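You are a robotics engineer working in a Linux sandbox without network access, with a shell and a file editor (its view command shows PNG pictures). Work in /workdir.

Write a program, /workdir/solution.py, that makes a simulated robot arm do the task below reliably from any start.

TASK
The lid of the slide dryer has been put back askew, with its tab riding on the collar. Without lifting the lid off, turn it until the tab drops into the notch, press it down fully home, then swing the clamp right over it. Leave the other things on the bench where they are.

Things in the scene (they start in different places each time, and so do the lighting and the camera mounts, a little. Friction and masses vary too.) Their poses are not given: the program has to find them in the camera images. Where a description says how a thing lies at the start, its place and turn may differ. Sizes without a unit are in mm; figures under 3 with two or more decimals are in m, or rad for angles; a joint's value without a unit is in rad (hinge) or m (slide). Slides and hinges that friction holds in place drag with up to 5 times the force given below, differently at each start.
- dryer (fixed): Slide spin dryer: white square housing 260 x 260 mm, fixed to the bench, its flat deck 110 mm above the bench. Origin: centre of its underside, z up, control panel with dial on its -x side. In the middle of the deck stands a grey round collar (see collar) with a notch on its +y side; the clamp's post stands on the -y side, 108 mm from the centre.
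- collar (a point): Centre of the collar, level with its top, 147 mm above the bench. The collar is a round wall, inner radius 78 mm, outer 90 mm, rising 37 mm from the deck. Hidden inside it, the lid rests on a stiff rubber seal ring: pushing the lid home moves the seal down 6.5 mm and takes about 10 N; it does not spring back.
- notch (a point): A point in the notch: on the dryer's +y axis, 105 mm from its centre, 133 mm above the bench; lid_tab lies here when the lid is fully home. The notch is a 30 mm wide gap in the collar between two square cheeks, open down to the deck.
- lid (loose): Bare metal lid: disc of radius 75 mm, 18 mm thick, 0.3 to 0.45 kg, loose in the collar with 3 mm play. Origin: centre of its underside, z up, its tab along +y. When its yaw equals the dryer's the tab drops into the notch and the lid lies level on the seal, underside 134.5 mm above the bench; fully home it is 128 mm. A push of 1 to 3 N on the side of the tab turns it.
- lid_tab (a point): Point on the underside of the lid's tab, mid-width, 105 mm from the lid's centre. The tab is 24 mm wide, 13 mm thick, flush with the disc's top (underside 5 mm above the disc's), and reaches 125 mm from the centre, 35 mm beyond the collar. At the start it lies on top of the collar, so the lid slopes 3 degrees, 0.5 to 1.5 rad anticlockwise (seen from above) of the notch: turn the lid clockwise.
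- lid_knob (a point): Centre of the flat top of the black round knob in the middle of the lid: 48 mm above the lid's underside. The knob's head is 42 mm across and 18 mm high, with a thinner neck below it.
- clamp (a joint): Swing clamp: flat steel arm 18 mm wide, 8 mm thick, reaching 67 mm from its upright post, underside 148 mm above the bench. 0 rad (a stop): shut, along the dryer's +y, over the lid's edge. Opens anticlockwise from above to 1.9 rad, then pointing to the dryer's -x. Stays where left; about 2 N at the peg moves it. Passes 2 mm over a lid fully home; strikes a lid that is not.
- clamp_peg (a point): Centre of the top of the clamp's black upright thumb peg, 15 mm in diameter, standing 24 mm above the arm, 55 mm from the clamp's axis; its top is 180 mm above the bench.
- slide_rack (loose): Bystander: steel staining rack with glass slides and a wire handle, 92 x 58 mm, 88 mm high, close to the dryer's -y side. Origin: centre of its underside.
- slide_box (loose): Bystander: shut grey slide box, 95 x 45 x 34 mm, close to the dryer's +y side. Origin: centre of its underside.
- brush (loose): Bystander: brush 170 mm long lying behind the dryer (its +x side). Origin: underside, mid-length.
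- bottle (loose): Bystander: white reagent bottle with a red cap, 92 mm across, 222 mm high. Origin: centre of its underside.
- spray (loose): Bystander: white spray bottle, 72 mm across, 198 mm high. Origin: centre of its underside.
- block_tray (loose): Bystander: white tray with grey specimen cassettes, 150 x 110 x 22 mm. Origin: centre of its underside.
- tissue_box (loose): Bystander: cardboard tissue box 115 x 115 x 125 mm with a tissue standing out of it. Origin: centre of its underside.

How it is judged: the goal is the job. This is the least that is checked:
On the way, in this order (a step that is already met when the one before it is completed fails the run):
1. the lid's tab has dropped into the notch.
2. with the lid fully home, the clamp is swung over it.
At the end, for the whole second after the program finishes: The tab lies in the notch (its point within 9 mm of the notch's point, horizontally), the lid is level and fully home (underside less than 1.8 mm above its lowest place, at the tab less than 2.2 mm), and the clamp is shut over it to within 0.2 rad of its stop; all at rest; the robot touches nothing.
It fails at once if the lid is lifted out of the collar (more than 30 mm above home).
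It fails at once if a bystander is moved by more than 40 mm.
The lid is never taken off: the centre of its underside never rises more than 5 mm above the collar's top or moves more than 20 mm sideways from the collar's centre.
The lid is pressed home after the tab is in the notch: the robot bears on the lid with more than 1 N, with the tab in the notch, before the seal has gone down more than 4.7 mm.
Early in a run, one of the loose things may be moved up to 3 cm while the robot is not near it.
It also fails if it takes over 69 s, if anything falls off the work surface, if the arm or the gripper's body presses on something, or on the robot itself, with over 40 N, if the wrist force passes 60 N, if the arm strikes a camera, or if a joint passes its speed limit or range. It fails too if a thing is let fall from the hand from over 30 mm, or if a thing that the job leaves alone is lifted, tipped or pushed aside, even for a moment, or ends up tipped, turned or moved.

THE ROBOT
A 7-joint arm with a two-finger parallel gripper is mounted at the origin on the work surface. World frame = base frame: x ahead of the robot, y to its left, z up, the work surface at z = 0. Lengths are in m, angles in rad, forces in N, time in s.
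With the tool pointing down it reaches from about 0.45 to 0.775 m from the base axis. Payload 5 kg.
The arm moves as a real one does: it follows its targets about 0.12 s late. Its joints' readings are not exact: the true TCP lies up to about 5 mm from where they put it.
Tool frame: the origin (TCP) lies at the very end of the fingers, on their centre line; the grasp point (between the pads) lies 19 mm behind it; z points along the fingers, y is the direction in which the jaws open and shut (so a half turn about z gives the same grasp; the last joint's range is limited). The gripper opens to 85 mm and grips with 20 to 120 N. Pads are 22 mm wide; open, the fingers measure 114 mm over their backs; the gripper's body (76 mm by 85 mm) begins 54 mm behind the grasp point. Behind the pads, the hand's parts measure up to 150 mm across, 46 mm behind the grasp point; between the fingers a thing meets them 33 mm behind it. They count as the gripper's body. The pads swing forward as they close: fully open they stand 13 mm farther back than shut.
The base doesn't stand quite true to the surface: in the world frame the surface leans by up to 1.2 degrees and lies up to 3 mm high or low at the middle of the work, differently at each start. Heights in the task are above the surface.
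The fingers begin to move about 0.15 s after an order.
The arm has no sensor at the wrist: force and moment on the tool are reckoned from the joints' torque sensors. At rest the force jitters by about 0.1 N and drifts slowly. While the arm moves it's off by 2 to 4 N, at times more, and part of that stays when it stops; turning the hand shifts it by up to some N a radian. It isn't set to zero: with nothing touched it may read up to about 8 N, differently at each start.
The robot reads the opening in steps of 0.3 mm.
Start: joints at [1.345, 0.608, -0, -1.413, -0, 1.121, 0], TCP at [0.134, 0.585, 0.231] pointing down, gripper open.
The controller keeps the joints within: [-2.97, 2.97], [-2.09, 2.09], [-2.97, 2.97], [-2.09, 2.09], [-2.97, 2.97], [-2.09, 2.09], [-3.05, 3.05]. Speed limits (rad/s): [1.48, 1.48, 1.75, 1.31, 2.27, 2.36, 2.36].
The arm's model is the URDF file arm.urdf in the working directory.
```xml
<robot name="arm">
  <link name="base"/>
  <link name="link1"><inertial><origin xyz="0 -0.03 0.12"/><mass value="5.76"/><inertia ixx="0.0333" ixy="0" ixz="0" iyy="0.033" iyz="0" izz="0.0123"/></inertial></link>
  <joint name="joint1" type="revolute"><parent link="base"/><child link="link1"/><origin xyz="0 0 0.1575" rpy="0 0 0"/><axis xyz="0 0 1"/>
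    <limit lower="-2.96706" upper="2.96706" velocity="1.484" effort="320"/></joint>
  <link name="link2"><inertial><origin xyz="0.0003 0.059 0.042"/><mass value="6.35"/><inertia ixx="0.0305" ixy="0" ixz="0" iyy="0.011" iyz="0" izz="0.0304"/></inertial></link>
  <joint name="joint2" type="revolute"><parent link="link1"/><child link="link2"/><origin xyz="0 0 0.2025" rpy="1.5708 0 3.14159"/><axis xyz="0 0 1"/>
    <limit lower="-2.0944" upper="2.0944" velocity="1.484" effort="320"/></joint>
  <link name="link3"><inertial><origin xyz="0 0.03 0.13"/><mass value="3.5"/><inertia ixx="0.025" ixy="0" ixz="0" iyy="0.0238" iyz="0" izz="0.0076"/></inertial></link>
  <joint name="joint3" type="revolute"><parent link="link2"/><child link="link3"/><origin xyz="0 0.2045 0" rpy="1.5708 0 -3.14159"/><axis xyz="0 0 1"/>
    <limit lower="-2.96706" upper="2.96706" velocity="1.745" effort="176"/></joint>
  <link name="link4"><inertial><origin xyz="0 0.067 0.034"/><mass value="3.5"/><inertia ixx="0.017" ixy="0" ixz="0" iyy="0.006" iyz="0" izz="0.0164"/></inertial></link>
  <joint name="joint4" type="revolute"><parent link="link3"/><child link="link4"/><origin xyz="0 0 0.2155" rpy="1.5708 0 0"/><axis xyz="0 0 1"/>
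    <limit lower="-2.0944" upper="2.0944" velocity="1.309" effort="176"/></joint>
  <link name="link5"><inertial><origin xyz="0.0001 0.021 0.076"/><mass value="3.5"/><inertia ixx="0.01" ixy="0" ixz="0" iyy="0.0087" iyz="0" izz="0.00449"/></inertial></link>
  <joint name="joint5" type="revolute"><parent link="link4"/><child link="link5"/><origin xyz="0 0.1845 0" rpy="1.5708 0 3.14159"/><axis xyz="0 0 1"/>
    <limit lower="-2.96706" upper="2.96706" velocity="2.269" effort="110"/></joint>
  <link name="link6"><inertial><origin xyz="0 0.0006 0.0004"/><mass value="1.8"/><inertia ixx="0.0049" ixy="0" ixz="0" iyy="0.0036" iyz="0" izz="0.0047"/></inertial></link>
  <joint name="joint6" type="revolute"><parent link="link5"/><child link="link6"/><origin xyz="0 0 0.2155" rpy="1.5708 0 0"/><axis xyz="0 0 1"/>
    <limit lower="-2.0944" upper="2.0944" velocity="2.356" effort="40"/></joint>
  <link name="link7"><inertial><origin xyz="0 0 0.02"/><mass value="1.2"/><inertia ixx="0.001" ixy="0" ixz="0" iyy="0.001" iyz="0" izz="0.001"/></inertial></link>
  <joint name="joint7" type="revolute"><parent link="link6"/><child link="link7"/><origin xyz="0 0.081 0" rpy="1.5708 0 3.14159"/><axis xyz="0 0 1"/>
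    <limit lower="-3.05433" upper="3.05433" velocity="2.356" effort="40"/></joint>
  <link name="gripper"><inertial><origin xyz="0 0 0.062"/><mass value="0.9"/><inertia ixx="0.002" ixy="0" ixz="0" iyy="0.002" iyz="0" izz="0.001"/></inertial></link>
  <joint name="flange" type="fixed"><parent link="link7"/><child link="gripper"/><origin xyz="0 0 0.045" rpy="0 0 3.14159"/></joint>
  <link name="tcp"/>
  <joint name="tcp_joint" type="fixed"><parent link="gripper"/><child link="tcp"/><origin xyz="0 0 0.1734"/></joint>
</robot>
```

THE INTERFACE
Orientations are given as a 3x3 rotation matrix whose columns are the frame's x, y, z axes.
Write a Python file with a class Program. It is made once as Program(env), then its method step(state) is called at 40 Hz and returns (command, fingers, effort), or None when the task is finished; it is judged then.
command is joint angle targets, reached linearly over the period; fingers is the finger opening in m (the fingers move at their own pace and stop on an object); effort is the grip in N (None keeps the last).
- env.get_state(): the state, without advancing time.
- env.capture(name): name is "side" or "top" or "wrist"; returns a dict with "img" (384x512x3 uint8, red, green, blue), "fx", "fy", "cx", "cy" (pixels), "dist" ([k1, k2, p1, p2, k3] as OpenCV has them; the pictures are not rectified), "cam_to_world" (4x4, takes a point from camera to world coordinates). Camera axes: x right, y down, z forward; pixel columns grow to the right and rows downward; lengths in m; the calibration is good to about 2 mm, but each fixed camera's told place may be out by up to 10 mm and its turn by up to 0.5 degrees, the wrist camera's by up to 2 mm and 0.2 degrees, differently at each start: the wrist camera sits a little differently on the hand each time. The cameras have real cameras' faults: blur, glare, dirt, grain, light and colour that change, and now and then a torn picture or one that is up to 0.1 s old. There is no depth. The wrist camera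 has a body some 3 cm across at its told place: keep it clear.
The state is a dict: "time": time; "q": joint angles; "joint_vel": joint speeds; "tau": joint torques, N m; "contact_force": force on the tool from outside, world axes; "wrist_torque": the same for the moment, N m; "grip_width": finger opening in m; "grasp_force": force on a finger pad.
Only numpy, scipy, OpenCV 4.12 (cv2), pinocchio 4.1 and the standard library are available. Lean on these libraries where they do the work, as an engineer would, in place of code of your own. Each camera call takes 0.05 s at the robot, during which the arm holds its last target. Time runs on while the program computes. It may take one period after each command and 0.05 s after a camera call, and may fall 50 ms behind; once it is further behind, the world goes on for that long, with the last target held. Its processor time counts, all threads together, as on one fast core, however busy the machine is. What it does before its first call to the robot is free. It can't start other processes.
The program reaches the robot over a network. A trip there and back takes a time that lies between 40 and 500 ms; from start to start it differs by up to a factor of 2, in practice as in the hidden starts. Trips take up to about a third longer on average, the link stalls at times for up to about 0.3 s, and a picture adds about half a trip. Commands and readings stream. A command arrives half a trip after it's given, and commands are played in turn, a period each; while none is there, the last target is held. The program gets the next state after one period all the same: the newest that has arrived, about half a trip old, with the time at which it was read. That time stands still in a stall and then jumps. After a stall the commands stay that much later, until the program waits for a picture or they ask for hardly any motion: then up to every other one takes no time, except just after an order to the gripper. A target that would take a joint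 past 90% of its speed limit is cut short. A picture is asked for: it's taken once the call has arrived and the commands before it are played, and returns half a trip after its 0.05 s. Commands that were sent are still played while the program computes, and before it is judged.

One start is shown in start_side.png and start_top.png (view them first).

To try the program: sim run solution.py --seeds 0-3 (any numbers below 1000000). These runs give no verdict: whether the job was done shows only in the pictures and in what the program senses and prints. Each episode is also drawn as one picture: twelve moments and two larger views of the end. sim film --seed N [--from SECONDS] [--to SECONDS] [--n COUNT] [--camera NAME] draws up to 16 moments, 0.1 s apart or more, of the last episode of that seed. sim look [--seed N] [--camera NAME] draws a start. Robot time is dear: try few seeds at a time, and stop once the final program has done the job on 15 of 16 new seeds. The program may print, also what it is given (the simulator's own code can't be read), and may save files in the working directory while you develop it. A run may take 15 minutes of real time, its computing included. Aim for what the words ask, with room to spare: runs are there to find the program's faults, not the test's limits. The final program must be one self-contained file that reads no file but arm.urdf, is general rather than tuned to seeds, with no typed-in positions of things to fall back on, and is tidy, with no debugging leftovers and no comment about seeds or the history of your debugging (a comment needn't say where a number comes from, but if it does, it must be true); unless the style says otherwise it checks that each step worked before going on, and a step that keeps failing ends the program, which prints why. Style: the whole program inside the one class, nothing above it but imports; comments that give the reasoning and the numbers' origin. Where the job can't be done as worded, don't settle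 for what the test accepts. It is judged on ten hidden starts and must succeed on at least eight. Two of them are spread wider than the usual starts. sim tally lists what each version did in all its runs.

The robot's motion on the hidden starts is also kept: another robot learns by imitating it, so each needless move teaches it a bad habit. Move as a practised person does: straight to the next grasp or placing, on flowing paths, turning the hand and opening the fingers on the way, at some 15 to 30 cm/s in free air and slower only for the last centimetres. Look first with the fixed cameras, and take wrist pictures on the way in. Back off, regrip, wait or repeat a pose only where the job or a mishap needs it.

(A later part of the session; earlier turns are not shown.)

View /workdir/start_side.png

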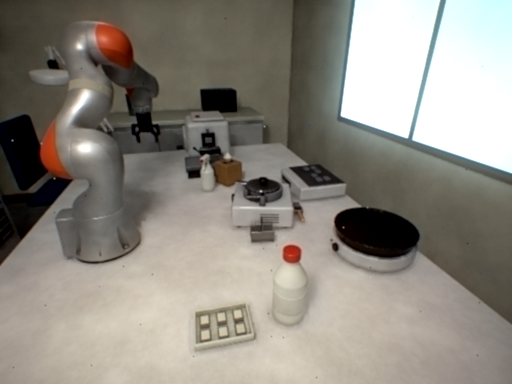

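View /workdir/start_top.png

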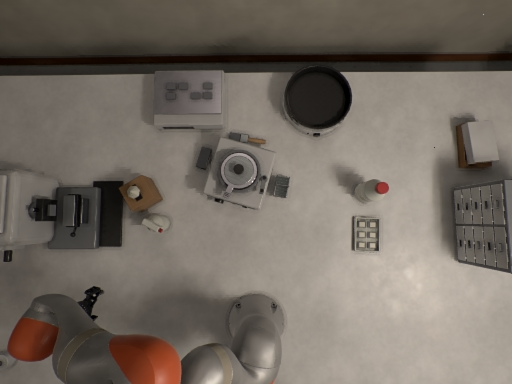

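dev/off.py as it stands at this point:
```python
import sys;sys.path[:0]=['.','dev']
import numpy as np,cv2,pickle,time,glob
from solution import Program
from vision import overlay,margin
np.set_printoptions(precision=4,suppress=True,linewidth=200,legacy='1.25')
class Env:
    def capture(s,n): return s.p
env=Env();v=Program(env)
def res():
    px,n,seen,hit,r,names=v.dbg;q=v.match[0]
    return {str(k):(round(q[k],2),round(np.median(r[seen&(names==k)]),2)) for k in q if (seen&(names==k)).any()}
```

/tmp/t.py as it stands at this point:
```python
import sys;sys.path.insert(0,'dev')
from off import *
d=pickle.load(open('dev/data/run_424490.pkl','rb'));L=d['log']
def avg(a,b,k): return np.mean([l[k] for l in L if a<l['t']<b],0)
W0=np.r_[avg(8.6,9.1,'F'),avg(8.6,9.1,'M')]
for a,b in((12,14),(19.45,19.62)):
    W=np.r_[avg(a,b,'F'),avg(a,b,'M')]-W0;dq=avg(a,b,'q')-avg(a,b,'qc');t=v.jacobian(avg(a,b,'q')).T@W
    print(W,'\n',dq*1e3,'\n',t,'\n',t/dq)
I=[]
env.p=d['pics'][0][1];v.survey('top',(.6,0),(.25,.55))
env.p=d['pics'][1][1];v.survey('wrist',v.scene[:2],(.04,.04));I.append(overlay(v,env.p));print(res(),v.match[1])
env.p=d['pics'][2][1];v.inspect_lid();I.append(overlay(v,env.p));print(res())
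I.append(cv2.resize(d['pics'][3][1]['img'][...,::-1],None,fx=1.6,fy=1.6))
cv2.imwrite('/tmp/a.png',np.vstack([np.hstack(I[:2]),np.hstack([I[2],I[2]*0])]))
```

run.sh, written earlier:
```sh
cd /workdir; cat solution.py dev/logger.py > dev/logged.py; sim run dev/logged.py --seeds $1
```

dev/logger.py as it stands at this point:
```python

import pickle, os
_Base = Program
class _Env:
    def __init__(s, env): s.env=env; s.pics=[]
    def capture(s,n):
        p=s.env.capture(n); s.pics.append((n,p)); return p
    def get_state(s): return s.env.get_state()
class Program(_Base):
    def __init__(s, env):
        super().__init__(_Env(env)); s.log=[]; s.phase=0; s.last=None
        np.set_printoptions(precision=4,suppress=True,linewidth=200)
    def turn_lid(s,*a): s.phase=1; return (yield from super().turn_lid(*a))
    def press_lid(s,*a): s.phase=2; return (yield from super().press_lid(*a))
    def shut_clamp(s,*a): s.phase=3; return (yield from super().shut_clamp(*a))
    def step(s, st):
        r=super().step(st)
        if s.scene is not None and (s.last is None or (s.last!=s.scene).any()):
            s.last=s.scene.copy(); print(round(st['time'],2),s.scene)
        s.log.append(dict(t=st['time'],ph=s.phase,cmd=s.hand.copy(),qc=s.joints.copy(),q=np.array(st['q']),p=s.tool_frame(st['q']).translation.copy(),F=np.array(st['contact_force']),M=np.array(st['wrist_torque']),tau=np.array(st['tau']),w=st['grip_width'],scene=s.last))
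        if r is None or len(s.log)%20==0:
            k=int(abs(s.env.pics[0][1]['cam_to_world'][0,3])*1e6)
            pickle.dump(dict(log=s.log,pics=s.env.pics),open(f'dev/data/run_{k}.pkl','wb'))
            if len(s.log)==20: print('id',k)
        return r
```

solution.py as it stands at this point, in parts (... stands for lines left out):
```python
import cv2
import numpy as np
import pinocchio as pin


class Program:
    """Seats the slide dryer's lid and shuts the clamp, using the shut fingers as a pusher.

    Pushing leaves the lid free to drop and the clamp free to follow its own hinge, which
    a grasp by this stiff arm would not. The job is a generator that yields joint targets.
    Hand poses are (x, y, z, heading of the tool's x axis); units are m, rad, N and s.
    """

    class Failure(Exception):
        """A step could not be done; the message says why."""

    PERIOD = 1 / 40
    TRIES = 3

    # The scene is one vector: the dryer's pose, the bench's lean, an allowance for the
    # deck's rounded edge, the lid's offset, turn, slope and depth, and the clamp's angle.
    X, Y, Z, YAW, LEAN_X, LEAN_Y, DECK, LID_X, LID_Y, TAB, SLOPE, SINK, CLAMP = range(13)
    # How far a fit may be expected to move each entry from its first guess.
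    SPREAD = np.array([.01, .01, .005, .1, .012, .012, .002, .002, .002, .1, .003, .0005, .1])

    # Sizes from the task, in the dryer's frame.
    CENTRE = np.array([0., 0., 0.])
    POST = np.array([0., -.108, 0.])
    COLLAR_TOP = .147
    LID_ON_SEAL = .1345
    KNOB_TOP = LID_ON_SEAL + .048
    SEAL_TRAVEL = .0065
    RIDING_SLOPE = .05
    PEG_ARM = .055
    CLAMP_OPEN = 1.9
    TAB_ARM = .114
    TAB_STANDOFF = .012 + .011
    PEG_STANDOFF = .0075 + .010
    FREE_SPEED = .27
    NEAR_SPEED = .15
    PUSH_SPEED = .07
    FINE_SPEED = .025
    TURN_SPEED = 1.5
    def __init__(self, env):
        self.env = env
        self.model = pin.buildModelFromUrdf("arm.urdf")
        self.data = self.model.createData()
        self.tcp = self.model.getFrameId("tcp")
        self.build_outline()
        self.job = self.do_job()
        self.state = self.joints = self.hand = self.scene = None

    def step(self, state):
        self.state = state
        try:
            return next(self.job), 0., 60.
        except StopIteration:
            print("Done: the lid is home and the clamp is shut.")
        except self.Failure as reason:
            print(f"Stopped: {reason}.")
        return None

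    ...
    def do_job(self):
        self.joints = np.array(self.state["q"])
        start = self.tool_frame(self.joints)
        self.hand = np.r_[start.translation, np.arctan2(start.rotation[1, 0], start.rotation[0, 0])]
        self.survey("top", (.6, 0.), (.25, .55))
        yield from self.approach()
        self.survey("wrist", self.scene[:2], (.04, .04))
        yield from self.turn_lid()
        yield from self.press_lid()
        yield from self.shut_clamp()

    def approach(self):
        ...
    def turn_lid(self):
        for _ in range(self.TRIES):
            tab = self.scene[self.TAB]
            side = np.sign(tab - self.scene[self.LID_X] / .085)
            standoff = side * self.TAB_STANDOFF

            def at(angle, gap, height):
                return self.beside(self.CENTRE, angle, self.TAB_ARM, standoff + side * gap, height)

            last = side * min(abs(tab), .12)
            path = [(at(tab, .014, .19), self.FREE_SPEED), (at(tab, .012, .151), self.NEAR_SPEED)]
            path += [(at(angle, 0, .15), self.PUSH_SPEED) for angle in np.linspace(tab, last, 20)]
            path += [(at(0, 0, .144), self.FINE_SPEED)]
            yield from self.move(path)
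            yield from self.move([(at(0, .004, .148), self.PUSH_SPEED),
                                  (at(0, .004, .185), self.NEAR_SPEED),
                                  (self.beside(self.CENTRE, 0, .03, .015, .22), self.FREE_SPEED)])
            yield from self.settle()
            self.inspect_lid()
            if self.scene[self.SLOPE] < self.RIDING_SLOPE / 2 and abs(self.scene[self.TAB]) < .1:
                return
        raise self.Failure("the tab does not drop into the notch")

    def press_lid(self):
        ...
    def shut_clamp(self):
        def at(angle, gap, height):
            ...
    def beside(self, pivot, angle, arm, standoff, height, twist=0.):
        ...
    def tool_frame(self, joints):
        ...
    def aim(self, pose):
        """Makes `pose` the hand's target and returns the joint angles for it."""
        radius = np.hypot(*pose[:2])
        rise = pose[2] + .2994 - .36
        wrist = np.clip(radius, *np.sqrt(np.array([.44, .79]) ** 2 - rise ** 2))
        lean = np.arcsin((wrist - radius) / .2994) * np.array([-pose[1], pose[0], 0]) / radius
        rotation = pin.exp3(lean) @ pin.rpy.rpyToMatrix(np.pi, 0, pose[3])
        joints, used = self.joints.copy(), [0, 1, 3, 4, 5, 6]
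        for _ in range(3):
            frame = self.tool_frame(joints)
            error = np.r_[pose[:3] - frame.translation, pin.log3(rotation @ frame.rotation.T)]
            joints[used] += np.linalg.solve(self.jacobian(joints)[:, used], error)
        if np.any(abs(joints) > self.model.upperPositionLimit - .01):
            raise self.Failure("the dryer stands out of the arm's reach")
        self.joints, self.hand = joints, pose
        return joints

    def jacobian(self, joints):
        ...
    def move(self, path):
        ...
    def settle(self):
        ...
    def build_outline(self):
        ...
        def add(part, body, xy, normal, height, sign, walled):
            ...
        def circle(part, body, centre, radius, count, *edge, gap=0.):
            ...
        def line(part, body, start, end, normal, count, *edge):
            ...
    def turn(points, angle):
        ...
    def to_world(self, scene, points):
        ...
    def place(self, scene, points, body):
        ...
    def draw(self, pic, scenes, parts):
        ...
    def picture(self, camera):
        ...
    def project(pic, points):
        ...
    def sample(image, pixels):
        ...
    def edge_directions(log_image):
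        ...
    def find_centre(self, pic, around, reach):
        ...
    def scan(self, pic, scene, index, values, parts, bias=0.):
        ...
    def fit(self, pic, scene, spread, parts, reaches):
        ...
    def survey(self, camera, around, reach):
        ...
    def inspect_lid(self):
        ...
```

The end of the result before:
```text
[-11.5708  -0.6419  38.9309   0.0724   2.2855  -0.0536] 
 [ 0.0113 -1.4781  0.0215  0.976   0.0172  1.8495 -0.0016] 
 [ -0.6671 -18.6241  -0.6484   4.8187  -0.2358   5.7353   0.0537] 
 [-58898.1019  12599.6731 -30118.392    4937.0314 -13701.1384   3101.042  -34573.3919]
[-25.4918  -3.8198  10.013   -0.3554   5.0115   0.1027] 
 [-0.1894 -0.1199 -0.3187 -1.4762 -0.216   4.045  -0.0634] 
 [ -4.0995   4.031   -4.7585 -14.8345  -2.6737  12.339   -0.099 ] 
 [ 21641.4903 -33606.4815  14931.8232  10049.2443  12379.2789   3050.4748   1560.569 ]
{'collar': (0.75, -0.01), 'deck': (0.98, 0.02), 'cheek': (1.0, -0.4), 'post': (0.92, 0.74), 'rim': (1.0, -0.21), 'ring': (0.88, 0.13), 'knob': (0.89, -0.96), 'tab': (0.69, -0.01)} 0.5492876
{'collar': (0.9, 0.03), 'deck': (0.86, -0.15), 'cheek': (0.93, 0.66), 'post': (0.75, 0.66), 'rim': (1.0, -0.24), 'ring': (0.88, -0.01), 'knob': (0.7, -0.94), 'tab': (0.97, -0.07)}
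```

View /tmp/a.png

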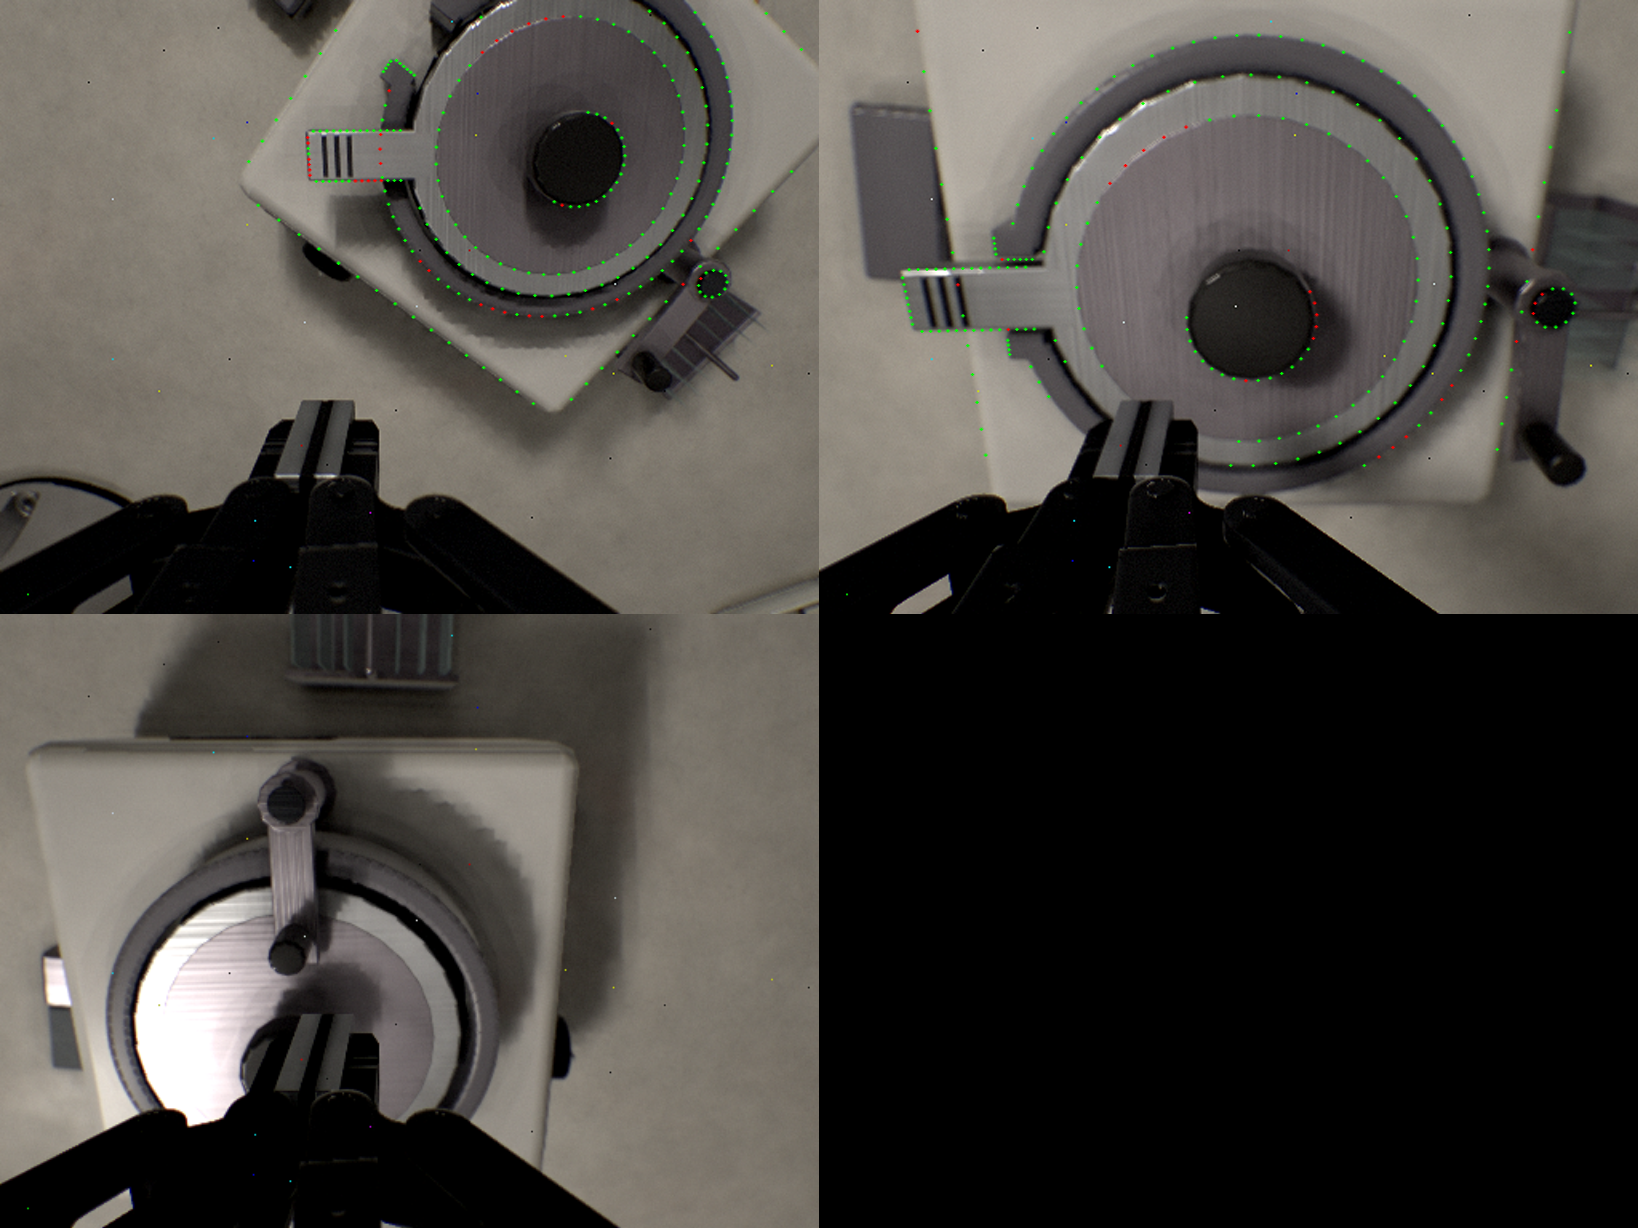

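```bash
cd /workdir; cat > /tmp/t.py <<'E'
import sys;sys.path.insert(0,'dev')
from off import *
from scipy.signal import find_peaks
d=pickle.load(open('dev/data/run_424490.pkl','rb'));L=d['log'];e=pickle.load(open('dev/data/explore.pkl','rb'))
def ribs():
    pic=v.picture('wrist');y=np.arange(.095,.124,.0001)
    f=lambda P:v.sample(pic['grey'],v.project(pic,v.place(v.scene[:,None,None],P[None],np.ones(len(P)))))[0]
    g=f(np.c_[0*y,y,0*y+.018]);i,p=find_peaks(-g,prominence=20,width=1);print(y[i],p['widths']*.1)
    x=np.arange(-.012,.0121,.001);print(f(np.c_[x,0*x+y[i[1]],0*x+.018]).round())
env.p=d['pics'][1][1];v.survey('wrist',(.59,-.02),(.04,.04));ribs()
env.p=d['pics'][2][1];v.inspect_lid();ribs()
env.p=e['pics'][1];v.survey('wrist',(.59,-.02),(.04,.04));ribs()
K=np.array([18,14,14,7,11,1.9,2])*1e3
def avg(a,b,k): return np.mean([l[k] for l in L if a<l['t']<b],0)
for a,b in((12,14),(19.45,19.62)):
    J=v.jacobian(avg(a,b,'q'))[:3];C=J/K@J.T
    print(np.linalg.solve(C,avg(a,b,'p')-avg(a,b,'cmd')[:3]),avg(a,b,'F')-avg(8.6,9.1,'F'),np.linalg.norm(np.linalg.inv(C),axis=0),1/np.diag(C))
v.joints=L[400]['qc']
for r in(.45,.5,.55,.6,.65,.7,.75):
    for _ in range(3):q=v.aim(np.array([r,0,.18,0]))
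    J=v.jacobian(q)[:3];C=J/K@J.T;print(r,np.linalg.inv(C)[2],1/C[2,2])
E
python3 /tmp/t.py
```

```text
[0.105  0.1112 0.1167] [2.4195 2.622  2.4699]
[124. 109.  86.  59.  53.  53.  54.  54.  53.  52.  50.  50.  47.  47.  46.  45.  45.  46.  47.  48.  51.  69. 128. 184. 164.]
[0.1049 0.1112 0.1171] [2.6199 2.6935 2.6179]
[130.  85.  44.  30.  33.  33.  33.  35.  35.  31.  36.  37.  34.  33.  34.  32.  31.  34.  36.  36.  43. 119. 246. 251. 144.]
[0.1049 0.1109 0.1165] [2.6848 2.8641 2.8232]
[142. 117.  87.  59.  44.  43.  40.  39.  39.  40.  41.  45.  45.  40.  37.  40.  41.  40.  40.  41.  43.  49.  84. 129. 140.]
[-11.7465   0.8787  38.5613] [-11.5708  -0.6419  38.9309] [20609.5898 20278.5177 36780.7381] [11397.4182 20259.6665 24322.9953]
[-26.5724  -3.6478  11.1649] [-25.4918  -3.8198  10.013 ] [20631.3377 20762.5391 39052.4358] [11154.1515 20433.3604 25672.756 ]
0.45 [-17618.5252      0.1395  56776.596 ] 37243.43961738101
0.5 [-15544.0738      0.0762  47022.0699] 31782.392055973738
0.55 [-13867.1699      0.0403  39363.7402] 27320.988243384443
0.6 [-12477.0662      0.0193  33272.048 ] 23674.657700488697
0.65 [-11287.3293      0.0063  28350.3947] 20683.55238121501
0.7 [-10221.1564     -0.0026  24300.0898] 18220.32502406805
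0.75 [-9182.0336    -0.0109 20879.3838] 16192.808098235468
```

```bash
cd /workdir; cat > solution.py <<'E'
import cv2
import numpy as np
import pinocchio as pin


class Program:
    """Seats the slide dryer's lid and shuts the clamp, using the shut fingers as a pusher.

    Pushing leaves the lid free to drop and the clamp free to follow its own hinge, which
    a grasp by this stiff arm would not. Things are found by fitting the dryer's known
    edges to the pictures, because colours change with the light and edges stay put.

    The job is a generator that yields joint targets. A hand pose is (x, y, z, heading of
    the tool's x axis). Units are m, rad, N and s.
    """

    class Failure(Exception):
        """A step could not be done; the message says why."""

    PERIOD = 1 / 40
    TRIES = 3

    # The scene is one vector: the dryer's pose, the bench's lean, an allowance for the
    # deck's rounded edge, then (in the dryer's frame) the lid's offset, its turn from the
    # notch, its slope, its depth below the unpressed seal, and the clamp's angle.
    X, Y, Z, YAW, LEAN_X, LEAN_Y, DECK, LID_X, LID_Y, TAB, SLOPE, SINK, CLAMP = range(13)
    # How far a fit is expected to move each entry from its first guess.
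    SPREAD = np.array([.01, .01, .005, .1, .008, .008, .002, .002, .002, .1, .003, .0005, .1])
    DRYER_PARTS = ["collar", "deck", "cheek", "post"]
    DISC_PARTS = ["rim", "ring", "knob"]
    TAB_PARTS = ["tab", "ribs"]
    CLAMP_PARTS = ["peg", "arm"]
    # A fit is believed if at least this share of its edge points lie on an edge.
    GOOD_MATCH = .5

    # Sizes from the task, in the dryer's frame.
    CENTRE = np.array([0., 0., 0.])
    POST = np.array([0., -.108, 0.])
    COLLAR_TOP = .147
    LID_ON_SEAL = .1345
    KNOB_TOP = LID_ON_SEAL + .048
    SEAL_TRAVEL = .0065
    RIDING_SLOPE = .05
    PEG_ARM = .055
    CLAMP_OPEN = 1.9

    # The shut fingers are 22 mm wide and, measured by touch, 27 mm over their backs. At
    # 116 mm from the lid's centre they are on the tab (125 mm) and outside the cheeks.
    TAB_ARM = .116
    TAB_STANDOFF = (.024 + .022) / 2
    PEG_STANDOFF = (.015 + .027) / 2

    FREE_SPEED = .27
    NEAR_SPEED = .15
    PUSH_SPEED = .08
    FINE_SPEED = .025
    TURN_SPEED = 1.5  # two thirds of the last joint's limit

    # N m/rad, estimated from how far the joints gave when the fingers leant on the dryer.
    JOINT_STIFFNESS = np.array([18000, 14000, 14000, 7000, 11000, 1900, 2000])

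    def __init__(self, env):
        self.env = env
        self.model = pin.buildModelFromUrdf("arm.urdf")
        self.data = self.model.createData()
        self.tcp = self.model.getFrameId("tcp")
        self.outline, self.parts = self.build_outline()
        self.state = self.joints = self.hand = self.scene = None
        self.job = self.do_job()

    def step(self, state):
        self.state = state
        try:
            return next(self.job), 0., 60.  # the fingers shut on the way in and stay shut
        except StopIteration:
            print("Done: the lid is home and the clamp is shut.")
        except self.Failure as reason:
            print(f"Stopped: {reason}.")
        return None

    # ------------------------------------------------------------------ the job

    def do_job(self):
        self.joints = np.array(self.state["q"])
        start = self.tool_frame(self.joints)
        self.hand = np.r_[start.translation, np.arctan2(start.rotation[1, 0], start.rotation[0, 0])]
        # The top camera searches all the bench ahead of the arm, but may be 2 cm out.
        self.scene = self.look("top", "the dryer", self.read_dryer, (.6, 0.), (.25, .55))
        yield from self.approach()
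        self.scene = self.look("wrist", "the dryer", self.read_dryer, self.scene[:2], (.04, .04))
        yield from self.turn_lid()
        yield from self.press_lid()
        yield from self.shut_clamp()

    def approach(self):
        """Swings round the base to above where the push begins, with the whole lid in view."""
        view = self.beside(self.CENTRE, self.scene[self.TAB], self.TAB_ARM, .025, .32)
        share = np.linspace(0, 1, 25)[1:]
        ends = np.array([self.hand, view])
        radius = np.interp(share, (0, 1), np.hypot(ends[:, 0], ends[:, 1]))
        bearing = np.interp(share, (0, 1), np.arctan2(ends[:, 1], ends[:, 0]))
        height = np.interp(1 - (1 - share) ** 3, (0, 1), ends[:, 2])  # rises early, over the bottles
        heading = np.interp(share, (0, 1), ends[:, 3])
        path = np.c_[radius * np.cos(bearing), radius * np.sin(bearing), height, heading]
        yield from self.move([(pose, self.FREE_SPEED) for pose in path])
        yield from self.settle()

    def turn_lid(self):
        """Pushes the tab round to the notch; a picture on the way to the knob shows if it fell."""
        for attempt in range(self.TRIES):
            # A miss means the camera is out by more than the notch's 3 mm play: go farther.
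            yield from self.sweep_tab(overrun=.002 * attempt)
            self.scene = self.look("wrist", "the lid", self.read_lid)
            if self.scene[self.SLOPE] < self.RIDING_SLOPE / 2 and abs(self.tab_miss()) < .005:
                return
        raise self.Failure("the tab does not drop into the notch")

    def tab_miss(self):
        """How far anticlockwise of the notch's middle the tab crosses the collar."""
        return .085 * self.scene[self.TAB] - self.scene[self.LID_X]

    def sweep_tab(self, overrun):
        tab, side = self.scene[self.TAB], np.copysign(1, self.tab_miss())

        def at(angle, gap, height):
            return self.beside(self.CENTRE, angle, self.TAB_ARM, side * (self.TAB_STANDOFF + gap), height)

        # The riding tab's side spans 149 to 162 mm above the bench. Over the last centimetre
        # the fingers slow and sink, so their friction draws the tab down instead of holding it up.
        arc = np.linspace(tab, np.clip(tab, -.1, .1), 20)
        yield from self.move([(at(tab, .013, .18), self.FREE_SPEED),
                              (at(tab, .012, .151), self.NEAR_SPEED),
                              *[(at(angle, 0, .15), self.PUSH_SPEED) for angle in arc],
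                              (at(0, -overrun, .144), self.FINE_SPEED)])
        # They part from the tab before they rise, or they would drag it up again.
        yield from self.move([(at(0, .005, .146), self.PUSH_SPEED / 2),
                              (at(0, .005, .175), self.NEAR_SPEED),
                              (self.beside(self.CENTRE, 0, .03, .012, .22), self.FREE_SPEED)])
        yield from self.settle()

    def press_lid(self):
        """Presses on the knob until the seal has slid down to its stop."""
        def over_knob(height):
            return self.beside(self.CENTRE, 0, self.scene[self.LID_Y], -self.scene[self.LID_X], height)

        unloaded = np.array(self.env.get_state()["contact_force"])
        home = over_knob(self.KNOB_TOP - self.SEAL_TRAVEL)[2]
        yield from self.move([(over_knob(self.KNOB_TOP + .014), self.NEAR_SPEED),
                              (over_knob(self.KNOB_TOP + .005), self.PUSH_SPEED)])
        # The seal takes about 10 N, but five times that at worst, of which the lid's weight
        # gives 3 N. The harder push, still short of the wrist's 60 N, is kept for that case.
        trace = []
        for force, patience in ((40, .12), (52, .8)):
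            trace += yield from self.lean_on(np.array([0., 0., -1.]), force, patience, unloaded)
            depth, load = np.transpose(trace)
            # The picture gives heights to a few millimetres only, so the feel is asked too.
            at_home = abs(home + depth[-1]) < .005
            if at_home and self.felt_seal_slide(depth[-1] - depth, load):
                return
        if not at_home:
            yield from self.move([(over_knob(self.KNOB_TOP + .03), self.NEAR_SPEED)])
            raise self.Failure("the lid does not go home under the hardest safe push")

    def felt_seal_slide(self, height, load):
        """True if the load shows free air, then drag over the seal's travel, then a hard stop."""
        sliding = load[(height > .002) & (height < self.SEAL_TRAVEL - .001)]
        free = load[height > self.SEAL_TRAVEL + .0007]
        if not (len(sliding) and len(free)):
            return False
        return np.median(free) + 1.5 < np.median(sliding) < load[-1] - 10

    def shut_clamp(self):
        """Pushes the peg round with a finger's back, which spares a quarter turn of the hand."""
        def at(angle, gap, height):
            return self.beside(self.POST, angle, self.PEG_ARM, self.PEG_STANDOFF + gap, height, -np.pi / 2)

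        # Coming down behind the hinge's open limit is safe wherever the clamp was left. The
        # fingers cross 20 mm above the peg and push 10 mm above the clamp's arm.
        opening = self.CLAMP_OPEN
        path = [(self.hand + [0, 0, .022, 0], self.NEAR_SPEED)]
        for _ in range(self.TRIES):
            path += [(at(opening, .011, .2), self.FREE_SPEED), (at(opening, .009, .166), self.NEAR_SPEED)]
            # The arc ends 2 mm short of the stop, and the rest is done by feel.
            path += [(at(angle, 0, .166), self.PUSH_SPEED) for angle in np.linspace(opening, .04, 25)]
            yield from self.move(path)
            yield from self.lean_on(self.turn([1, 0, 0], self.scene[self.YAW]), 32, .12)
            yield from self.move([(at(0, .006, .169), self.PUSH_SPEED), (at(0, .006, .225), self.NEAR_SPEED)])
            yield from self.settle()
            self.scene = self.look("wrist", "the clamp", self.read_clamp)
            opening, path = self.scene[self.CLAMP], []
            if opening < .1:
                return
        raise self.Failure(f"the clamp stays {opening:.2f} rad open")

    # ------------------------------------------------------------------ motion

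    def beside(self, pivot, angle, arm, standoff, height, twist=0.):
        """Hand pose `arm` along a lever and `standoff` anticlockwise of it, facing it.

        The lever leaves `pivot` at `angle` from the dryer's +y, as tab and clamp both do.
        """
        point = self.to_world(self.scene, pivot + self.turn([-standoff, arm, height], angle))
        return np.r_[point, self.scene[self.YAW] + angle + twist]

    def tool_frame(self, joints):
        pin.framesForwardKinematics(self.model, self.data, np.asarray(joints))
        return self.data.oMf[self.tcp].copy()

    def jacobian(self, joints):
        return pin.computeFrameJacobian(self.model, self.data, joints, self.tcp, pin.LOCAL_WORLD_ALIGNED)

    def aim(self, pose):
        """Makes `pose` the hand's target and returns the joint angles for it."""
        # By the URDF the wrist is 0.2994 behind the TCP, the shoulder is 0.36 high, and the
        # elbow lets them be 0.41 to 0.82 apart. Near those limits the tool leans to make up.
        radius, rise = np.hypot(*pose[:2]), pose[2] + .2994 - .36
        wrist = np.clip(radius, *np.sqrt(np.array([.43, .79]) ** 2 - rise ** 2))
        lean = np.arcsin((wrist - radius) / .2994) * np.array([-pose[1], pose[0], 0]) / radius
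        rotation = pin.exp3(lean) @ pin.rpy.rpyToMatrix(np.pi, 0, pose[3])
        joints, used = self.joints.copy(), [0, 1, 3, 4, 5, 6]  # joint 3 rests: the elbow stays up
        for _ in range(3):
            frame = self.tool_frame(joints)
            error = np.r_[pose[:3] - frame.translation, pin.log3(rotation @ frame.rotation.T)]
            joints[used] += np.linalg.solve(self.jacobian(joints)[:, used], error)
        if np.any(abs(joints) > self.model.upperPositionLimit - .01):
            raise self.Failure("the dryer stands out of the arm's reach")
        self.joints, self.hand = joints, pose
        return joints

    def move(self, path):
        """Flows through (pose, speed) waypoints; a 0.3 s blur ramps speeds and rounds corners."""
        poses = np.array([self.hand] + [pose for pose, _ in path])
        legs = np.diff(poses, axis=0)
        spans = np.maximum(np.linalg.norm(legs[:, :3], axis=1) / [speed for _, speed in path],
                           abs(legs[:, 3]) / self.TURN_SPEED)
        times = np.r_[0, np.cumsum(spans)]
        window = np.hanning(15)[1:-1]
        window /= window.sum()
        ticks = np.arange(2 - len(window), np.ceil(times[-1] / self.PERIOD) + len(window)) * self.PERIOD
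        track = [np.convolve(np.interp(ticks, times, axis), window, "valid") for axis in poses.T]
        for pose in np.transpose(track):
            yield self.aim(pose)

    def settle(self):
        """Lets the arm, which runs 0.12 s late, arrive before a picture is taken."""
        for _ in range(6):
            yield self.joints

    def lean_on(self, direction, force, patience, unloaded=None):
        """Advances until something has held the hand for `patience`; returns (depth, load) pairs.

        The arm is so stiff (20 to 60 N/mm) that a force reading would come too late over
        the network to stop it. So the target only ever leads the last reported position by
        the distance that makes `force`, which bounds the force whatever the delay.
        """
        jacobian = self.jacobian(self.joints)[:3]
        stiffness = np.linalg.solve(jacobian / self.JOINT_STIFFNESS @ jacobian.T, direction)
        lead = force / np.linalg.norm(stiffness)
        start, times, trace = self.hand[:3] @ direction, [], []
        if unloaded is None:
            unloaded = np.array(self.state["contact_force"])
        for _ in range(round(20 / self.PERIOD)):
            depth = self.tool_frame(self.state["q"]).translation @ direction
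            load = (unloaded - self.state["contact_force"]) @ direction
            times.append(self.state["time"])
            trace.append((depth, load))
            earlier = np.searchsorted(times, times[-1] - patience, "right") - 1
            held = earlier >= 0 and depth - trace[earlier][0] < lead / 8 and load > force / 2
            if held or depth > start + .02:
                break
            advance = np.clip(depth + lead - self.hand[:3] @ direction, 0, self.FINE_SPEED * self.PERIOD)
            yield self.aim(self.hand + advance * np.r_[direction, 0])
        return trace

    # ------------------------------------------------------------------ the dryer's outline

    def build_outline(self):
        """Edge points (x, y, outward normal, z, sign, walled, body) and the part each is on.

        sign is 1 if the picture brightens outward, -1 if it darkens, 0 if either may happen.
        A walled edge tops a wall of its own colour and only shows when the wall faces away.
        Sizes not in the task (cheeks, post's cap, lid's ring, ribs) are from wrist pictures.
        """
        rows, parts = [], []

        def add(part, body, xy, normal, height, sign, walled):
            parts.extend([part] * len(xy))
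            rows.append(np.c_[xy, normal, np.tile([height, sign, walled, body], (len(xy), 1))])

        def circle(part, body, centre, radius, count, *edge, gap=0.):
            angle = np.linspace(gap, 2 * np.pi - gap, 2 * count + 1)[1::2]
            normal = np.c_[-np.sin(angle), np.cos(angle)]
            add(part, body, centre + radius * normal, normal, *edge)

        def line(part, body, start, end, normal, count, *edge):
            add(part, body, np.linspace(start, end, count), np.tile(normal, (count, 1)), *edge)

        dryer, lid, clamp = range(3)
        circle("collar", dryer, (0, 0), .090, 72, self.COLLAR_TOP, 0, True, gap=.28)
        circle("post", dryer, self.POST[:2], .0075, 12, .162, 1, False)
        circle("rim", lid, (0, 0), .075, 48, .017, -1, True, gap=.17)
        circle("ring", lid, (0, 0), .0625, 48, .0185, 0, False)
        circle("knob", lid, (0, 0), .0205, 32, .047, 1, True)
        circle("peg", clamp, (0, self.PEG_ARM), .0075, 20, .179, 1, True)
        line("tab", lid, (-.009, .125), (.009, .125), (0, 1), 8, .018, 0, False)
        for s in (-1, 1):
            line("deck", dryer, (s * .129, -.11), (s * .129, .11), (s, 0), 16, .106, 0, True)
            line("deck", dryer, (-.11, s * .129), (.11, s * .129), (0, s), 16, .106, 0, True)
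            line("cheek", dryer, (s * .015, .080), (s * .015, .091), (-s, 0), 6, self.COLLAR_TOP, 0, True)
            line("cheek", dryer, (s * .017, .093), (s * .023, .093), (0, 1), 4, self.COLLAR_TOP, 0, True)
            line("tab", lid, (s * .012, .080), (s * .012, .122), (s, 0), 14, .018, 0, False)
            line("arm", clamp, (s * .009, .016), (s * .009, .045), (s, 0), 8, .156, 0, False)
            for y in np.array([.105, .111, .117]) + s * .0013:
                line("ribs", lid, (-.008, y), (.008, y), (0, s), 4, .018, 1, False)
        return np.vstack(rows), np.array(parts)

    @staticmethod
    def turn(points, angle):
        """Turns points about z; points and angles broadcast."""
        c, s = np.cos(angle), np.sin(angle)
        x, y, z = np.moveaxis(np.asarray(points, float), -1, 0)
        return np.stack(np.broadcast_arrays(c * x - s * y, s * x + c * y, z), -1)

    def to_world(self, scene, points):
        """Dryer frame to world; the small lean is taken about the collar's centre."""
        x, y, z = np.moveaxis(self.turn(points, scene[self.YAW]), -1, 0)
        a, b, up = scene[self.LEAN_X], scene[self.LEAN_Y], z - self.COLLAR_TOP
        return np.stack([scene[self.X] + x - a * up, scene[self.Y] + y - b * up,
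                         scene[self.Z] + z + a * x + b * y], -1)

    def place(self, scene, points, body):
        """Each point's own body's frame to world. A sloping lid rests on its far edge."""
        x, y, z = np.moveaxis(points, -1, 0)
        slope = scene[self.SLOPE]
        lid = np.stack(np.broadcast_arrays(x, y - slope * z, z + slope * (y + .073)), -1)
        origin = np.stack([scene[self.LID_X], scene[self.LID_Y], self.LID_ON_SEAL - scene[self.SINK]], -1)
        lid = self.turn(lid, scene[self.TAB]) + origin
        clamp = self.turn(points, scene[self.CLAMP]) + self.POST
        return self.to_world(scene, np.choose(body.astype(int)[:, None], [points, lid, clamp]))

    def draw(self, pic, scenes, parts):
        """For each scene, the parts' pixels, outward normals and visibility; and their signs."""
        chosen = np.isin(self.parts, parts)
        x, y, nx, ny, z, sign, walled, body = self.outline[chosen].T
        scene = scenes.T[..., None]
        outward, onward = np.c_[nx, ny, 0 * nx], np.c_[-ny, nx, 0 * nx]
        points = np.c_[x, y, z] + (scene[self.DECK] * (self.parts[chosen] == "deck"))[..., None] * outward
        edge, beyond, along = (self.place(scene, points + .001 * way, body) for way in (0, outward, onward))
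        pixel = self.project(pic, edge)
        tangent = self.project(pic, along) - pixel
        normal = tangent[..., ::-1] * (-1, 1) / (np.linalg.norm(tangent, axis=-1, keepdims=True) + 1e-9)
        facing = ((beyond - edge) / .001 * (pic["cam_to_world"][:3, 3] - edge)).sum(-1) > .005
        seen = (self.sample(pic["clear"], pixel) > .99) & ~(facing & (walled > 0))
        return pixel, normal, seen, sign

    # ------------------------------------------------------------------ reading pictures

    def look(self, camera, subject, read, *hints):
        """The scene as `read` finds it. A torn or spoilt picture fits badly and is retaken."""
        for _ in range(self.TRIES):
            scene, match = read(self.picture(camera), *hints)
            if match >= self.GOOD_MATCH:
                return scene
        raise self.Failure(f"the {camera} camera cannot make out {subject}")

    def read_dryer(self, pic, around, reach):
        """Finds the dryer and its askew lid: round parts first, then the yaw, then the tab."""
        scene = np.zeros(len(self.SPREAD))
        scene[:2] = self.find_centre(pic, around, reach)
        scene[self.SINK] = -.0036  # until the tab is found, a level lid at the sloping one's mean height
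        scene, _ = self.fit(pic, scene, self.SPREAD, [["collar", "rim", "knob"]], (.005, .003))
        scene[[self.LEAN_X, self.LEAN_Y, self.LID_X, self.LID_Y, self.SINK]] = 0
        scene[self.SLOPE] = self.RIDING_SLOPE
        # The square deck fits four ways; near-ties go to the one with the panel to the robot.
        yaws = np.arange(-np.pi, np.pi, .012)
        scene = self.scan(pic, scene, self.YAW, yaws, ["deck", "cheek", "post"], .6 * np.cos(yaws))
        scene = self.scan(pic, scene, self.TAB, np.arange(.3, 1.9, .01), self.TAB_PARTS)
        groups = [self.DRYER_PARTS, self.DISC_PARTS, self.TAB_PARTS if pic["close"] else ["tab"]]
        return self.fit(pic, scene, self.SPREAD, groups, (.003, .002, .002))

    def read_lid(self, pic):
        """Finds the lid after a push, starting both from level and from sloping."""
        spread = self.SPREAD / 3
        dryer, _ = self.fit(pic, self.scene, spread, [["collar", "deck", "post"]], (.005, .002))
        spread[[self.LID_X, self.LID_Y, self.SLOPE]] = .003, .003, .01
        angles = np.arange(-.3, max(dryer[self.TAB], .3), .01)
        groups = [self.DRYER_PARTS, self.DISC_PARTS, self.TAB_PARTS]
        fits = []
        for slope in (0, self.RIDING_SLOPE):
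            scene = dryer.copy()
            scene[[self.TAB, self.SLOPE]] = 0, slope
            scene, _ = self.fit(pic, scene, spread, groups[:2], (.005, .003))
            scene[self.SLOPE] = slope
            scene = self.scan(pic, scene, self.TAB, angles, self.TAB_PARTS)
            fits.append(self.fit(pic, scene, spread, groups, (.002, .0015)))
        return max(fits, key=lambda fit: fit[1])

    def read_clamp(self, pic):
        """Finds the clamp's angle, with the collar and the post as the reference."""
        scene, _ = self.fit(pic, self.scene, self.SPREAD / 3, [self.DRYER_PARTS], (.006, .003))
        angles = np.arange(0, self.CLAMP_OPEN, .02)
        scene = self.scan(pic, scene, self.CLAMP, angles, self.CLAMP_PARTS)
        return self.fit(pic, scene, self.SPREAD / 3, [self.DRYER_PARTS, self.CLAMP_PARTS], (.002, .0015))

    def find_centre(self, pic, around, reach):
        """Where knob, lid and collar, each mapped at its own height, make concentric circles."""
        cell = .003
        x, y = np.meshgrid(*[np.arange(c - r - .1, c + r + .1, cell) for c, r in zip(around, reach)])
        u, v = np.meshgrid(*[np.arange(-33, 34) * cell] * 2)
        distance = np.hypot(u, v) + 1e-9
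        score = 0
        for radius, height, sign in ((.021, .184, 1), (.075, .155, -1), (.090, self.COLLAR_TOP, 1)):
            plan = self.sample(pic["log"], self.project(pic, np.dstack([x, y, np.full_like(x, height)])))
            edges = self.edge_directions(plan)
            ring = np.exp(-.5 * ((distance - radius) / cell) ** 2)
            ring *= sign / (ring.sum() * distance)
            score += cv2.filter2D(edges[..., 0], -1, ring * u) + cv2.filter2D(edges[..., 1], -1, ring * v)
        best = score.argmax()
        return x.flat[best], y.flat[best]

    def scan(self, pic, scene, index, values, parts, bias=0.):
        """Tries `values` for one entry of the scene and keeps the one that best meets edges."""
        scenes = np.tile(scene, (len(values), 1))
        scenes[:, index] = values
        score = np.zeros(len(values)) + bias
        for part in parts:
            pixel, normal, seen, sign = self.draw(pic, scenes, [part])
            across = (self.sample(pic["edges"], pixel) * normal).sum(-1)
            agreement = np.where(sign == 0, across ** 2, sign * across)
            if part == "peg":  # its short arc alone could be any edge, so its blackness counts too
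                inside = [self.sample(pic["log"], pixel - depth * normal) for depth in (3, 7, 11)]
                agreement += (pic["log"].mean() - np.mean(inside, 0)) / 2
            score += (agreement * seen).sum(1) / (seen.sum(1) + 3)
        return scenes[score.argmax()]

    def fit(self, pic, scene, spread, groups, reaches):
        """Pulls the outline onto the edges found within each reach (m) in turn.

        Returns the scene and, for the worst group of parts, the share of points on an edge.
        """
        prior, parts = scene, sum(groups, [])
        pixels_per_metre = pic["fx"] / (pic["cam_to_world"][2, 3] - self.COLLAR_TOP)
        for reach in np.ceil(np.maximum(np.array(reaches) * pixels_per_metre, 2)):
            nudged = scene + np.vstack([0 * scene, 1e-3 * np.diag(spread)])
            pixel, normal, seen, sign = self.draw(pic, nudged, parts)
            jacobian = ((pixel[1:] - pixel[0]) * normal[0]).sum(-1).T / 1e-3
            miss, contrast = self.nearest_edges(pic, pixel[0], normal[0], sign, reach)
            found = seen[0] & (contrast > .02) & (abs(miss) < reach)
            trust = found * np.minimum(contrast / .06, 1)
            # Reweighted least squares, narrowing to a pixel, sheds shadows and glints.
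            change = np.zeros(len(scene))
            for scale in np.geomspace(reach, .8, 5):
                weighted = jacobian.T * trust / (1 + ((miss - jacobian @ change) / scale) ** 2) ** 2
                change = np.linalg.solve(weighted @ jacobian + np.eye(len(scene)),
                                         weighted @ miss + (prior - scene) / spread)
            scene = scene + change * spread
        hit = found & (abs(miss - jacobian @ change) < 1.2)
        names = self.parts[np.isin(self.parts, parts)]
        members = [np.isin(names, group) for group in groups]
        return scene, min(hit[member].sum() / max(seen[0][member].sum(), 10) for member in members)

    def nearest_edges(self, pic, pixel, normal, sign, reach):
        """Along each normal, the offset (pixels) and contrast of the best edge, near ones first."""
        steps = np.arange(-reach - .75, reach + 1, .25)
        profile = self.sample(pic["grey"], pixel[:, None] + steps[:, None] * normal[:, None])
        rise = (profile[:, 6:] - profile[:, :-6]) / profile.mean(1, keepdims=True)
        steps = steps[3:-3]
        contrast = np.where(sign[:, None] == 0, abs(rise), sign[:, None] * rise)
        best = (contrast * np.exp(-.5 * (steps / reach) ** 2)).argmax(1)
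        return steps[best], contrast[np.arange(len(best)), best]

    # ------------------------------------------------------------------ cameras

    def picture(self, camera):
        pic = dict(self.env.capture(camera), close=camera == "wrist")
        grey = cv2.cvtColor(pic["img"], cv2.COLOR_RGB2GRAY).astype(np.float32)
        pic["grey"] = cv2.GaussianBlur(grey + 15, (0, 0), .7)  # the offset tames grain in the dark
        pic["log"] = np.log(pic["grey"])
        pic["edges"] = self.edge_directions(pic["log"])
        clear = pic["clear"] = np.zeros_like(grey)
        clear[6:-6, 6:-6] = 1
        if pic["close"]:
            clear[238:, 150:250] = clear[296:] = 0  # where the shut fingers and their links show
        return pic

    @staticmethod
    def edge_directions(log_image):
        """Gradients scaled to unit length where clear, so strong edges don't drown faint ones."""
        image = cv2.GaussianBlur(log_image, (0, 0), .6)
        slope = np.dstack([cv2.Sobel(image, -1, 1, 0), cv2.Sobel(image, -1, 0, 1)]) / 8
        return slope / np.sqrt((slope ** 2).sum(-1, keepdims=True) + .015 ** 2)

    @staticmethod
    def project(pic, points):
        """OpenCV's camera model, without the derivatives that make projectPoints slow on maps."""
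        frame = pic["cam_to_world"]
        local = (points - frame[:3, 3]) @ frame[:3, :3]
        x, y = np.clip(np.moveaxis(local[..., :2] / local[..., 2:], -1, 0), -1.2, 1.2)
        k1, k2, p1, p2, k3 = pic["dist"]
        r2 = x * x + y * y
        gain = 1 + r2 * (k1 + r2 * (k2 + r2 * k3))
        u = x * gain + 2 * p1 * x * y + p2 * (r2 + 2 * x * x)
        v = y * gain + 2 * p2 * x * y + p1 * (r2 + 2 * y * y)
        return np.stack([pic["fx"] * u + pic["cx"], pic["fy"] * v + pic["cy"]], -1)

    @staticmethod
    def sample(image, pixels):
        return cv2.remap(image, pixels.astype(np.float32), None, cv2.INTER_LINEAR,
                         borderMode=cv2.BORDER_REPLICATE)
E
python3 - <<'E'
s=open('solution.py').read()
# one unloaded reading serves both pushes
s=s.replace('''        unloaded = np.array(self.env.get_state()["contact_force"])
        home''','''        home''').replace(", force, patience, unloaded)",", force, patience)").replace(", unloaded=None","").replace('''        if unloaded is None:
            unloaded = np.array(self.state["contact_force"])
''','').replace("(unloaded - self","(self.unloaded - self").replace("self.hand = self.scene = None","self.hand = self.scene = self.unloaded = None")
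s=s.replace('''        yield from self.press_lid()
''','''        # The force reading has no zero of its own; just now the hand rests in free air.
        self.unloaded = np.array(self.env.get_state()["contact_force"])
        yield from self.press_lid()
''')
s=s.replace("load > force / 2","load > .45 * force")
open('solution.py','w').write(s)
s=open('dev/logger.py').read()
s=s.replace("    def step(s, st):",'''    def look(s,cam,sub,read,*h):
        def r(*a):
            sc,m=read(*a); print('%.1f'%s.state['time'],cam,sub,'%.2f'%m,sc); return sc,m
        return super().look(cam,sub,r,*h)
    def lean_on(s,d,f,p):
        t=s.state['time'];a=s.hand[:3]@d;tr=yield from super().lean_on(d,f,p);D,L=np.transpose(tr);h=D[-1]-D
        if d[2]: print('  press',f,'%.1fs'%(s.state['time']-t),'home err %.1f'%((-D[-1]-s.scene[2]-.176)*1e3),'free %.1f slide %.1f end %.1f'%(np.median(L[h>.0072]) if (h>.0072).any() else -99,np.median(L[(h>.002)&(h<.0055)]) if h.max()>.002 else -99,L[-1]))
        else: print('  clamp %.1fs'%(s.state['time']-t),'went %.1f'%((D[-1]-a)*1e3),'drag %.1f end %.1f'%(np.median(L[8:16]),L[-1]))
        return tr
    def step(s, st):''').replace("; print(round(st['time'],2),s.scene)","")
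open('dev/logger.py','w').write(s)
E
sh dev/run.sh 0-2; sh dev/run.sh 28
```

```text
seed 0: ran (19.02 s, 0.06 s of it while the program computed)
  peaks (forces smoothed over 0.04 s; joint_speed as a share of its limit): {'wrist_N': 33.62, 'joint_speed': 0.64}
  printed:
    0.0 top the dryer 0.86 [ 0.5601 -0.033  -0.     -0.4915 -0.0033  0.0038 -0.001  -0.0006 -0.0002  1.2247  0.0501  0.      0.    ]
    id 448343
    3.3 wrist the dryer 0.68 [ 0.5563 -0.035   0.0012 -0.4761 -0.002   0.0168 -0.0006 -0.0001 -0.0006  1.2271  0.049   0.0004  0.    ]
    8.0 wrist the lid 0.76 [ 0.5546 -0.0342  0.0013 -0.4786  0.      0.0181 -0.0011  0.0024  0.0007  0.0321  0.0053  0.0004  0.    ]
      press 40 2.9s home err 3.4 free -0.4 slide 4.1 end 26.5
      clamp 1.9s went 3.7 drag 9.7 end 15.8
    17.5 wrist the clamp 0.68 [ 0.556  -0.0341  0.0008 -0.4796 -0.      0.0172  0.0005  0.0024  0.0007  0.0321  0.0053  0.0004 -0.0005]
    Done: the lid is home and the clamp is shut.
seed 1: ran (17.27 s, 0.07 s of it while the program computed)
  peaks (forces smoothed over 0.04 s; joint_speed as a share of its limit): {'wrist_N': 31.55, 'joint_speed': 0.63}
  printed:
    0.0 top the dryer 0.57 [ 0.639   0.0366 -0.0048  0.4509 -0.0064  0.0015 -0.0014 -0.0001 -0.0007  0.8986  0.0502  0.      0.    ]
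    id 448132
    3.4 wrist the dryer 0.77 [ 0.6515  0.0233 -0.0025  0.4588 -0.0127 -0.0003 -0.0006 -0.0002 -0.0003  0.9111  0.05    0.0004  0.    ]
    7.6 wrist the lid 0.83 [ 0.6502  0.0244 -0.002   0.458  -0.0165  0.002  -0.0017  0.0025  0.0005  0.041  -0.      0.0004  0.    ]
      press 40 2.2s home err 3.2 free -1.1 slide 3.2 end 21.6
      clamp 1.3s went 3.4 drag 5.2 end 17.5
    15.7 wrist the clamp 0.83 [ 0.6522  0.0254 -0.0021  0.453  -0.0127  0.0051 -0.0005  0.0025  0.0005  0.041  -0.      0.0004 -0.0062]
    Done: the lid is home and the clamp is shut.
seed 2: ran (18.17 s, 0.07 s of it while the program computed)
  peaks (forces smoothed over 0.04 s; joint_speed as a share of its limit): {'wrist_N': 45.16, 'joint_speed': 0.39}
  printed:
    0.0 top the dryer 0.71 [ 0.602   0.0303 -0.0012 -0.4133  0.0005  0.0046 -0.0007 -0.0004 -0.0011  0.5569  0.05    0.      0.    ]
    id 434237
    3.2 wrist the dryer 0.38 [ 0.5944  0.0277 -0.0023  0.1914  0.009   0.011   0.0013 -0.0012 -0.0013  1.8798  0.0472  0.0003  0.    ]
    3.2 wrist the dryer 0.57 [ 0.5945  0.0278 -0.0023 -0.0846  0.007   0.0081  0.0015 -0.0005 -0.0001  0.2989  0.0506  0.0002  0.    ]
    7.0 wrist the lid 0.64 [ 0.5937  0.0279 -0.0019 -0.0378  0.0034  0.0091  0.0009  0.0023 -0.     -0.0121  0.0604  0.0002  0.    ]
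    9.9 wrist the lid 0.63 [ 0.5937  0.028  -0.0021 -0.0473  0.0043  0.0123  0.0001 -0.0008 -0.0009  0.074  -0.      0.0002  0.    ]
    13.0 wrist the lid 0.58 [ 0.5936  0.0279 -0.0017 -0.028   0.0036  0.0152  0.0004  0.0019 -0.001   0.0174 -0.0054  0.0001  0.    ]
      press 40 1.0s home err 11.0 free -1.2 slide 19.9 end 20.6
      press 52 1.1s home err 10.5 free -99.0 slide -99.0 end 43.5
    Stopped: the lid does not go home under the hardest safe push.
seed 0 drawn, picture: /workdir/pics/film_8_0.png
seed 1 drawn, picture: /workdir/pics/film_8_1.png
seed 2 drawn, picture: /workdir/pics/film_8_2.png
3 run
seed 28: ran (4.69 s, 0.05 s of it while the program computed)
  peaks (forces smoothed over 0.04 s; joint_speed as a share of its limit): {'wrist_N': 2.49, 'joint_speed': 0.35}
  printed:
    0.0 top the dryer 0.52 [ 0.5327  0.1891  0.0001 -0.4578  0.0029 -0.0029 -0.0006 -0.001  -0.0002  1.4469  0.0499  0.      0.    ]
    id 441387
    2.5 wrist the dryer 0.25 [ 0.5429  0.1823 -0.0003 -0.497  -0.0081 -0.0054 -0.0014 -0.0007 -0.001   0.6701  0.049  -0.0001  0.    ]
    2.5 wrist the dryer 0.30 [ 0.5428  0.1823 -0.0003 -0.492  -0.0077 -0.0052 -0.0016 -0.0007 -0.001   0.697   0.0489 -0.      0.    ]
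    2.5 wrist the dryer 0.40 [ 0.5427  0.1823 -0.0001 -0.4901 -0.0068 -0.0039 -0.0021 -0.0008 -0.0008  0.7169  0.0487 -0.0001  0.    ]
    Stopped: the wrist camera cannot make out the dryer.
seed 28 drawn, picture: /workdir/pics/film_9_28.png
1 run
```

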